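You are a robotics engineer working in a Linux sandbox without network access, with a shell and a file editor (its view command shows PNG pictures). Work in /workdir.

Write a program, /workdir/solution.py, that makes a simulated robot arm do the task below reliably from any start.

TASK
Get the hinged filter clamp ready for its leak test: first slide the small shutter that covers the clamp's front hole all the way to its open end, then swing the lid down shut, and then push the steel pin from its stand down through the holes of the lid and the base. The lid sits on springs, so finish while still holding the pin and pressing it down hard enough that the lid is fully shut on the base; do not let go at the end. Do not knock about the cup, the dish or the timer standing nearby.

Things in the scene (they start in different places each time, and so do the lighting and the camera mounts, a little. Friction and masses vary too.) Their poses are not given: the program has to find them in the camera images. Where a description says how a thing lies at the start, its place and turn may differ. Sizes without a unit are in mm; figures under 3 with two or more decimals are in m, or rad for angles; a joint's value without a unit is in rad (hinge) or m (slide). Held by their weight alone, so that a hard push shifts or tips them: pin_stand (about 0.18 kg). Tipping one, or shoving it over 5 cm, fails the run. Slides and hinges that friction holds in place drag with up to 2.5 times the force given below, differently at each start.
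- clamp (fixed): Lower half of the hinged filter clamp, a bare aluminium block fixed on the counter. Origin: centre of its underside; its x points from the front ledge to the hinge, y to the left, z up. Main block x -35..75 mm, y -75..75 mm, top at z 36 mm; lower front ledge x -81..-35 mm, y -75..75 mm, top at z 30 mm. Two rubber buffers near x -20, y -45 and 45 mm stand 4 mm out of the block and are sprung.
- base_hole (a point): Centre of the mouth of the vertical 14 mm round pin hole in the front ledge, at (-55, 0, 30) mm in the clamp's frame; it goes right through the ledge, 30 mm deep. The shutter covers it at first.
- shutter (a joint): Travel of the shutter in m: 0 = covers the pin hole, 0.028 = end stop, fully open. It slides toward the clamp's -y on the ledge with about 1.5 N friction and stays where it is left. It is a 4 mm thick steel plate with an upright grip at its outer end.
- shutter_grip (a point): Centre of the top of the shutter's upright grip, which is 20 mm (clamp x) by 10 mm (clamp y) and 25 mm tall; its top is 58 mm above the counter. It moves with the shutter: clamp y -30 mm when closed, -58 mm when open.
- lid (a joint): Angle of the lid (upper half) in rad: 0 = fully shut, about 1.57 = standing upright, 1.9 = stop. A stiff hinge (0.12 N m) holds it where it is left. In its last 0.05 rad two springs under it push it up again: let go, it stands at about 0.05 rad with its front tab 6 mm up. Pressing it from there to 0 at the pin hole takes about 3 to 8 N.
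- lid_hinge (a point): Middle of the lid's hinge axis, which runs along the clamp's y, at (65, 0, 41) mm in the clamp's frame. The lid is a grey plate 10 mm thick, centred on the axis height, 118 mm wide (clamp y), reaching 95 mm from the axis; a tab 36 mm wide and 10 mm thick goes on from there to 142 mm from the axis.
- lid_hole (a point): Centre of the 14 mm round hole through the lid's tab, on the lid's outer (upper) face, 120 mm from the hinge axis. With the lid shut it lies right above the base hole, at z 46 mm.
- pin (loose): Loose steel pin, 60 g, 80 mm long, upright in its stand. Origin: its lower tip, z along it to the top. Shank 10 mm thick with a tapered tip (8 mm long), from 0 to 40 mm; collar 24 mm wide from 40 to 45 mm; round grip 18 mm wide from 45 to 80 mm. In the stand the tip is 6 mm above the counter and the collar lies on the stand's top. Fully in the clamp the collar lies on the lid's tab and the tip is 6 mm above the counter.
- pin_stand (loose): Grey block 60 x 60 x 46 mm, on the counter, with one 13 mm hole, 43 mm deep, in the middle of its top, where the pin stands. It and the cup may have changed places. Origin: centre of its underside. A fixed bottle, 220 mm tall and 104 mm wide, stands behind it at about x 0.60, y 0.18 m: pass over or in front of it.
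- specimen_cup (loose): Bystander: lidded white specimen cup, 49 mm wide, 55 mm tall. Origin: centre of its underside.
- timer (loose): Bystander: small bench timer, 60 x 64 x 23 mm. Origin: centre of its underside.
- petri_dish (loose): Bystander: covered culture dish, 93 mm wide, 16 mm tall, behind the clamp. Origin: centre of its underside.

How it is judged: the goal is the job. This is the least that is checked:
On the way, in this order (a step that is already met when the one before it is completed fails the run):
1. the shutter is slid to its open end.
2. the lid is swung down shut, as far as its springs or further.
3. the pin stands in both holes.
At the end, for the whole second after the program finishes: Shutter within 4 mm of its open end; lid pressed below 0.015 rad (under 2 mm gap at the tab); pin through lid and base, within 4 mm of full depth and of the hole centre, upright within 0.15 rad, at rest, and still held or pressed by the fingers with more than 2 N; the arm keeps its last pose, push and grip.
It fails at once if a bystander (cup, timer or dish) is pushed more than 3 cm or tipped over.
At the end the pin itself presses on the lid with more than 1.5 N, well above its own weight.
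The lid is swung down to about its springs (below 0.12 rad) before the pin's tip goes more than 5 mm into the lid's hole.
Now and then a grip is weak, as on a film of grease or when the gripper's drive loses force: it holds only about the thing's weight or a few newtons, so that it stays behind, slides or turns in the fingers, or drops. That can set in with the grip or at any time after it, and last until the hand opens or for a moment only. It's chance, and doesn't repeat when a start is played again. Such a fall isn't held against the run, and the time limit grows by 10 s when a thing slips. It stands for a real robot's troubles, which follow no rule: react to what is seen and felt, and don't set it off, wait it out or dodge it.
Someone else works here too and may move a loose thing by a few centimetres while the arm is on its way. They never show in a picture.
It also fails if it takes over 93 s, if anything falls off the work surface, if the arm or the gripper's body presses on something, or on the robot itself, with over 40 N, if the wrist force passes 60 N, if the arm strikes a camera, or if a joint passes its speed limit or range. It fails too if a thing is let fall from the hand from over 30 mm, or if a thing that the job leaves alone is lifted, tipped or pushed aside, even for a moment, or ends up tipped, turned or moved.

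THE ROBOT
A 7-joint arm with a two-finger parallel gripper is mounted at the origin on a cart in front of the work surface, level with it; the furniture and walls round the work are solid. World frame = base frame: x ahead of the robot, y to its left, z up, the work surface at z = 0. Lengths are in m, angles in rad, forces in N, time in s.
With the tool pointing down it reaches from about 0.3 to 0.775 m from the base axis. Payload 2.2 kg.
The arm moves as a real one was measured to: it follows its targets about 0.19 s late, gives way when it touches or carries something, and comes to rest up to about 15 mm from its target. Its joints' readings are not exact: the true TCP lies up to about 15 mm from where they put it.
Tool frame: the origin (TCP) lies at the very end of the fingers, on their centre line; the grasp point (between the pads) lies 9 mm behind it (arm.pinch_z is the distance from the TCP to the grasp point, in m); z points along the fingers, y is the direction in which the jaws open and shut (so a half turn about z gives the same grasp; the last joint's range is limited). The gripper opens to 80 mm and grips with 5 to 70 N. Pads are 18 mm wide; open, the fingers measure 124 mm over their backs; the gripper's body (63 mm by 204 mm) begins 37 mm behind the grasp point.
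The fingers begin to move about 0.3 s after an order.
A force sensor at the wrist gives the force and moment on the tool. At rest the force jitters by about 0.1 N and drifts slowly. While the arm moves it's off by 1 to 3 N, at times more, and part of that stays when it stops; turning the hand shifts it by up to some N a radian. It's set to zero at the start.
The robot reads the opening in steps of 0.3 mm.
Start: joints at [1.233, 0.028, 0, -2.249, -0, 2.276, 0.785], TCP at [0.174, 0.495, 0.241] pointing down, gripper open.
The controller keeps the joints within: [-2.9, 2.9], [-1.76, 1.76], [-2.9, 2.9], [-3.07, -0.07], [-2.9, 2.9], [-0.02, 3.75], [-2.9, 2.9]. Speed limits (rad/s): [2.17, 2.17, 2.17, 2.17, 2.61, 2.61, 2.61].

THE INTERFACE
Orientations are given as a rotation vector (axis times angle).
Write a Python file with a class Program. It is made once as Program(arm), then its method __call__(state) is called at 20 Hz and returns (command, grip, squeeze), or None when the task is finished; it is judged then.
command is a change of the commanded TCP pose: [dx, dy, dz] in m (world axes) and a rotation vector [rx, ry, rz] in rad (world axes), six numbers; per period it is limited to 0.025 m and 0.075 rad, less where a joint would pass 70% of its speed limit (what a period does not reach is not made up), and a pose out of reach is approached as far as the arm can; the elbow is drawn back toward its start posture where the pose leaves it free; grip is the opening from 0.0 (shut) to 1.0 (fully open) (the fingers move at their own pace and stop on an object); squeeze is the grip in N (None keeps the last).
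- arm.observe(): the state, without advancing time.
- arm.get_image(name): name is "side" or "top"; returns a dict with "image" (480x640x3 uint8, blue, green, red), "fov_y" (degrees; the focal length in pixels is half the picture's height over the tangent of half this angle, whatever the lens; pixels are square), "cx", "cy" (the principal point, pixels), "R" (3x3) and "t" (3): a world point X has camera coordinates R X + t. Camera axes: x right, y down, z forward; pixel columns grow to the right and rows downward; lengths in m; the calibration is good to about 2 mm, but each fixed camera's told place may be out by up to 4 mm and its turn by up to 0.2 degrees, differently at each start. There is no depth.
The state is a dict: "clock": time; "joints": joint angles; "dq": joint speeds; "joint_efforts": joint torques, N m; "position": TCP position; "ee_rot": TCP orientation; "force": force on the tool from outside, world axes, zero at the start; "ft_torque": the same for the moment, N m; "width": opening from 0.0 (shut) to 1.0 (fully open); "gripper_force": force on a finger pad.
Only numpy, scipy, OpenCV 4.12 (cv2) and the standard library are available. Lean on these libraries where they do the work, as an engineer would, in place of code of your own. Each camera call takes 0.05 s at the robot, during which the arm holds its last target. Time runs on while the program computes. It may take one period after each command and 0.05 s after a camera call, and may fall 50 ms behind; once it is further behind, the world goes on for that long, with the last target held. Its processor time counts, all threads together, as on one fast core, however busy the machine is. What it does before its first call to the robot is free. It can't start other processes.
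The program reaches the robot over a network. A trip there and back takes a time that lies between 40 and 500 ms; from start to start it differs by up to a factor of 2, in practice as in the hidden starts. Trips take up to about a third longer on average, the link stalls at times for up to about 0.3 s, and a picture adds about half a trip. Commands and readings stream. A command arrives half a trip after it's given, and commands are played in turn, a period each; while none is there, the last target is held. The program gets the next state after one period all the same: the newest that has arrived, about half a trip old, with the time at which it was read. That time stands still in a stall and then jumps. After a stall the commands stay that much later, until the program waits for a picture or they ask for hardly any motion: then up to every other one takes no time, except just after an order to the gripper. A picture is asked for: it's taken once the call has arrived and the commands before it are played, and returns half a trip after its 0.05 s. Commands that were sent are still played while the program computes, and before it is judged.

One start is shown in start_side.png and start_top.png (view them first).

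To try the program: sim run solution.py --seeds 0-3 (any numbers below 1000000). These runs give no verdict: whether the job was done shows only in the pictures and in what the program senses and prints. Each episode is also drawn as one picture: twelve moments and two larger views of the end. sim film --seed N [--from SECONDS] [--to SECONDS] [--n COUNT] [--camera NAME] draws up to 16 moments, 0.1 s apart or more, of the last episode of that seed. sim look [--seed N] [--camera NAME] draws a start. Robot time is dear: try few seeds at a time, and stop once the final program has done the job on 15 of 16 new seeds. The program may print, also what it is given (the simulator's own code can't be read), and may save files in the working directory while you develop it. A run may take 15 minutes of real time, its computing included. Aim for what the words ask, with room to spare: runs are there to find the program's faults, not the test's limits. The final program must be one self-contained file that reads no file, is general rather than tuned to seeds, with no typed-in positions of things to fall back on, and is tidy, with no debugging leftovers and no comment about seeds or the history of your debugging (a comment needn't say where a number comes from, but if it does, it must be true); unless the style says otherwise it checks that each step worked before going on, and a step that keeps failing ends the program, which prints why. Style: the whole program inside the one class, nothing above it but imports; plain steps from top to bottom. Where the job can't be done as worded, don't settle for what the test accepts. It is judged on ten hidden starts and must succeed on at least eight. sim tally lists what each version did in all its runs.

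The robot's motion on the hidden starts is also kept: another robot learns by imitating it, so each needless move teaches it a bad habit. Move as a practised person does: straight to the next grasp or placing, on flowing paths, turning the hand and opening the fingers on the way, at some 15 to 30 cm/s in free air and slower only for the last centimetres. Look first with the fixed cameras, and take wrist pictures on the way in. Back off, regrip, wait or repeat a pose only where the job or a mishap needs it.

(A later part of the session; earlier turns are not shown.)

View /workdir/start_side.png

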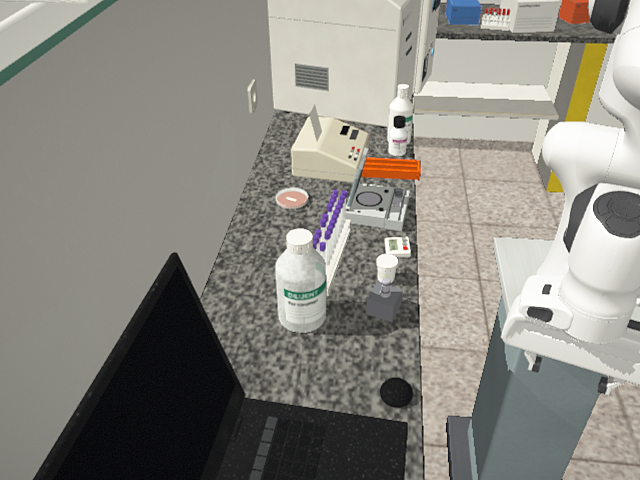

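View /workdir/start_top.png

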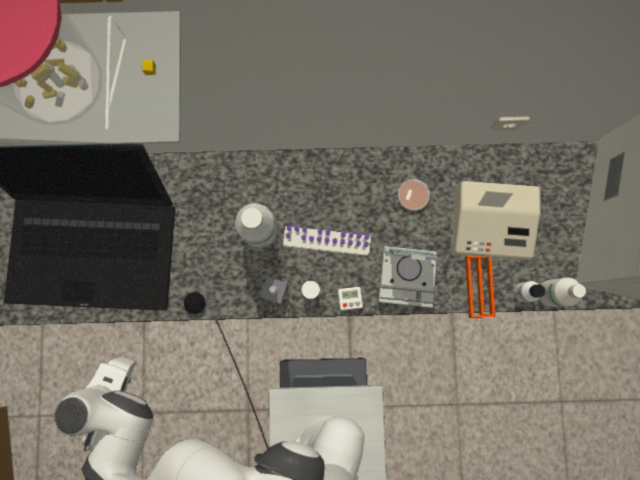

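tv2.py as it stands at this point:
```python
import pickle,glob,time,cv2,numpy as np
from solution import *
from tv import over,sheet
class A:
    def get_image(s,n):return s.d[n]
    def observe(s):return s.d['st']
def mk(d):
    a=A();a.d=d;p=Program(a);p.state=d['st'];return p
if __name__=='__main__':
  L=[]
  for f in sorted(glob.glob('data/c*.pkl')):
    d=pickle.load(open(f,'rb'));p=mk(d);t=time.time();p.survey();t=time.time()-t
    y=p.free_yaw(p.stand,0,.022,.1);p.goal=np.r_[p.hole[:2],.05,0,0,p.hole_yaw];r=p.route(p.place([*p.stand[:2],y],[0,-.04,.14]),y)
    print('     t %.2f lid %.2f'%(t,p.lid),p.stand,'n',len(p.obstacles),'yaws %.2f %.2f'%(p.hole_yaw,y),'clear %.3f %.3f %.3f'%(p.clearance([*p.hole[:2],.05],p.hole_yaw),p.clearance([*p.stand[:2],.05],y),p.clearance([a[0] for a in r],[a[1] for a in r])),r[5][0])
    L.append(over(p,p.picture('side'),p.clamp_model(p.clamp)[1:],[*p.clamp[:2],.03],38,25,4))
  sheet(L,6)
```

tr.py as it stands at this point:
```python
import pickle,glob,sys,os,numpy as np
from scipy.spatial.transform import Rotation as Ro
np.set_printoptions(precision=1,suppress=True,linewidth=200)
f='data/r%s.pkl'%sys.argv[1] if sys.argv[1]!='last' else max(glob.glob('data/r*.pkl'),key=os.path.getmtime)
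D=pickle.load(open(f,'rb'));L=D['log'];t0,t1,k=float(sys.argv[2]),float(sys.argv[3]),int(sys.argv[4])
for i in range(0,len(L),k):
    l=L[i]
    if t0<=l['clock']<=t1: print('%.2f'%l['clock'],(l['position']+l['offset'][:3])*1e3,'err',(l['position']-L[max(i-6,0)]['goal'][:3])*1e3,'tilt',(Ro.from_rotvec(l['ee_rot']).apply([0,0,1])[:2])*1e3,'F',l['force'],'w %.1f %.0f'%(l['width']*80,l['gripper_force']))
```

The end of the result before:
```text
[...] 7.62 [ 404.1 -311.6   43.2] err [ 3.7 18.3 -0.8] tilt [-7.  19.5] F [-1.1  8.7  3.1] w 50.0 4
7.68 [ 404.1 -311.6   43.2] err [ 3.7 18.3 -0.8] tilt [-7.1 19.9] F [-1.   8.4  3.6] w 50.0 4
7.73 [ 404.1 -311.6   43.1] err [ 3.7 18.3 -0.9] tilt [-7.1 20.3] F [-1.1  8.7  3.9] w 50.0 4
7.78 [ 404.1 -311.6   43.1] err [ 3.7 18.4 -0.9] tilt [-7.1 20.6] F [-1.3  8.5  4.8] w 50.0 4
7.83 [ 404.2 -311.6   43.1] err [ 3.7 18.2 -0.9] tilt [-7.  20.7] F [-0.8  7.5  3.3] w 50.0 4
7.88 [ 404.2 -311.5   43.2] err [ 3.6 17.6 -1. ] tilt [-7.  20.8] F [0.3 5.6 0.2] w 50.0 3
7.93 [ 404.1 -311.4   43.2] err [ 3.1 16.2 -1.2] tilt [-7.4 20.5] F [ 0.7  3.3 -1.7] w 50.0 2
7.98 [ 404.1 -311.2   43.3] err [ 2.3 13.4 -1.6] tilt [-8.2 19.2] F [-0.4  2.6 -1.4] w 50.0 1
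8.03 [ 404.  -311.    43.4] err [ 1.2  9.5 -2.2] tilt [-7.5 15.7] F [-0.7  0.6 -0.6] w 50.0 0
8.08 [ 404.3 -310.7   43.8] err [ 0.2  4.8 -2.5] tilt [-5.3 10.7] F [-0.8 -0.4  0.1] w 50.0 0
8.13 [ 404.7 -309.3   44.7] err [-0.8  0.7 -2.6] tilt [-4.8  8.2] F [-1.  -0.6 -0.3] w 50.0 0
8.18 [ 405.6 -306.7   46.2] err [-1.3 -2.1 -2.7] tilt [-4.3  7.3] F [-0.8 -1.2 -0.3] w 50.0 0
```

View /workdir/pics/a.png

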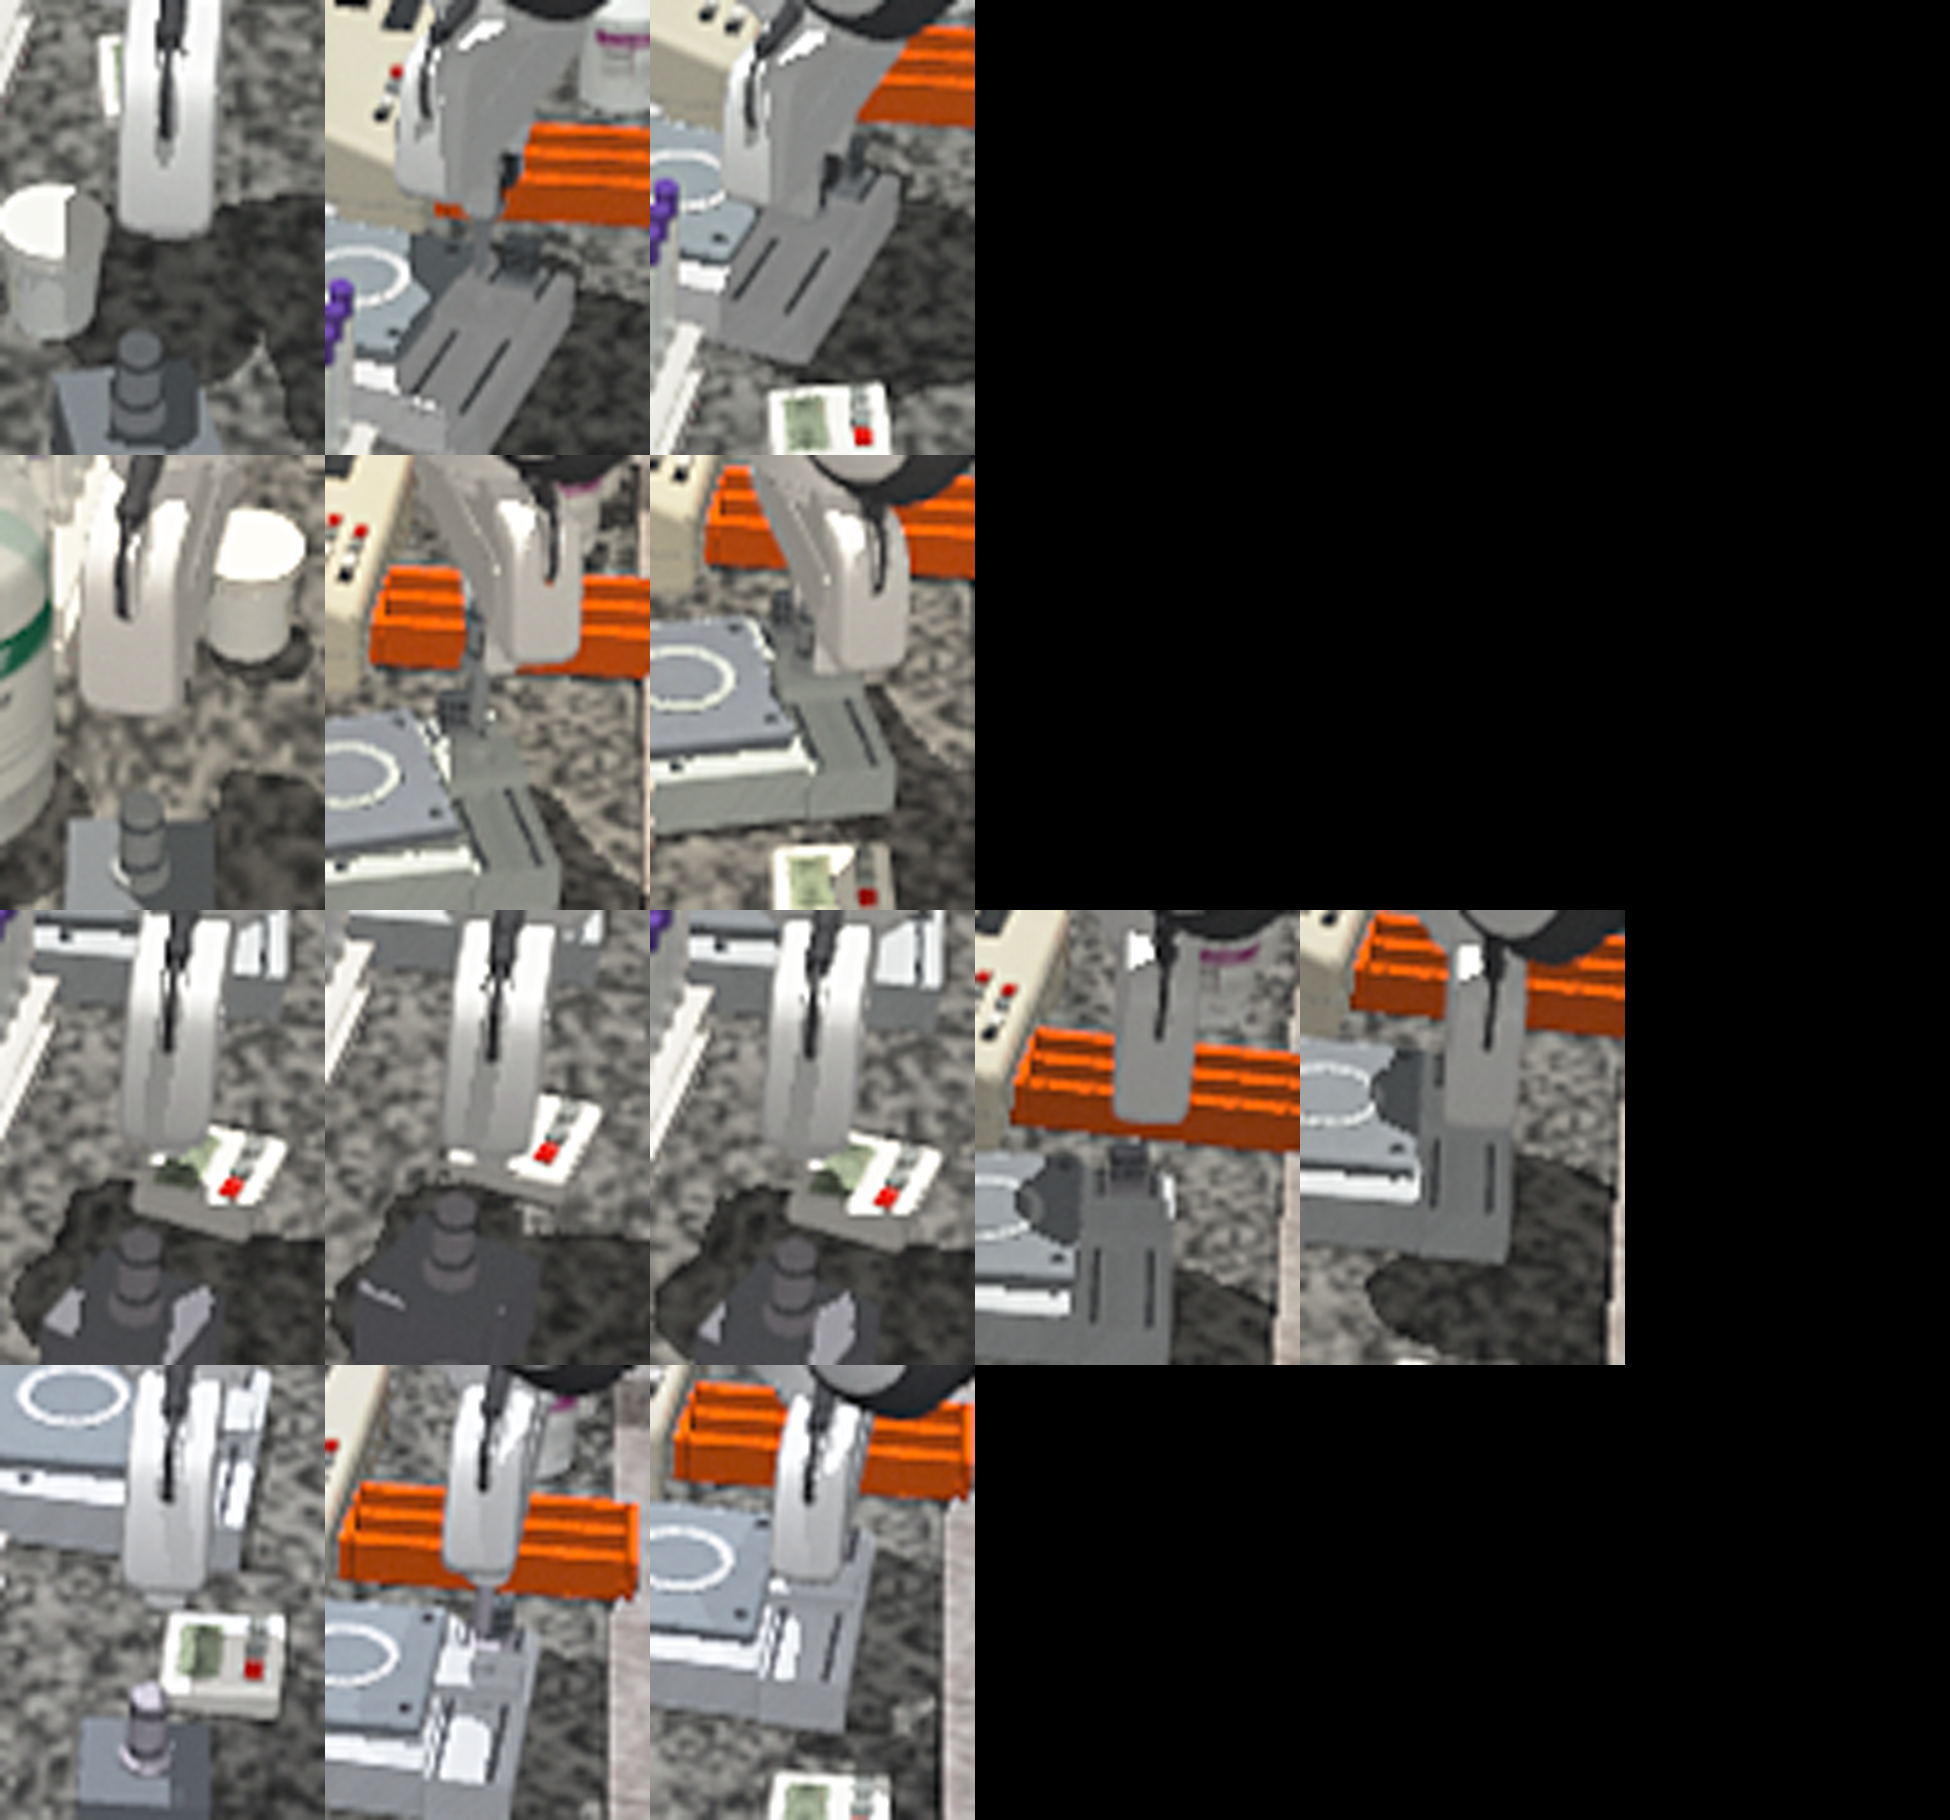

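```bash
cd /workdir; cat > ts.py <<'E'
import pickle,glob,sys,os,numpy as np,cv2
from tv2 import *
np.set_printoptions(precision=2,suppress=True,linewidth=200)
def cases():
    for f in sorted(glob.glob('data/r*.pkl'),key=os.path.getmtime):
        D=pickle.load(open(f,'rb'));S=[P for P in D['pics'] if P['name']=='side']
        for P in S:P['cam']['grey']=cv2.cvtColor(P['cam']['image'],cv2.COLOR_BGR2GRAY).astype(np.float32)
        H=[P for P in S[1:] if P['st']['position'][1]>-.13 and P['st']['position'][2]>.1]
        for P in H[:3]:
            S[0]['cam']['t']=P['cam']['t'];yield f,S[0]['cam'],P['cam'],S[1]['stand']
if __name__=='__main__':
    p=Program(None);L=[]
    for f,c0,c,st in cases():
        u,v=p.project(c,np.r_[st[:2],.04]).round().astype(int)
        lg=np.log(c['grey']+10)
        ims=[c0['grey'],c['grey']*2,p.edges(lg,.04)*255,p.edges(lg,.015)*255]
        L+=[cv2.resize(np.clip(i[v-40:v+40,u-38:u+38],0,255).astype(np.uint8),None,fx=3,fy=3,interpolation=cv2.INTER_CUBIC) for i in ims]
    sheet(L,8)
E
python3 ts.py
```

View /workdir/pics/a.png

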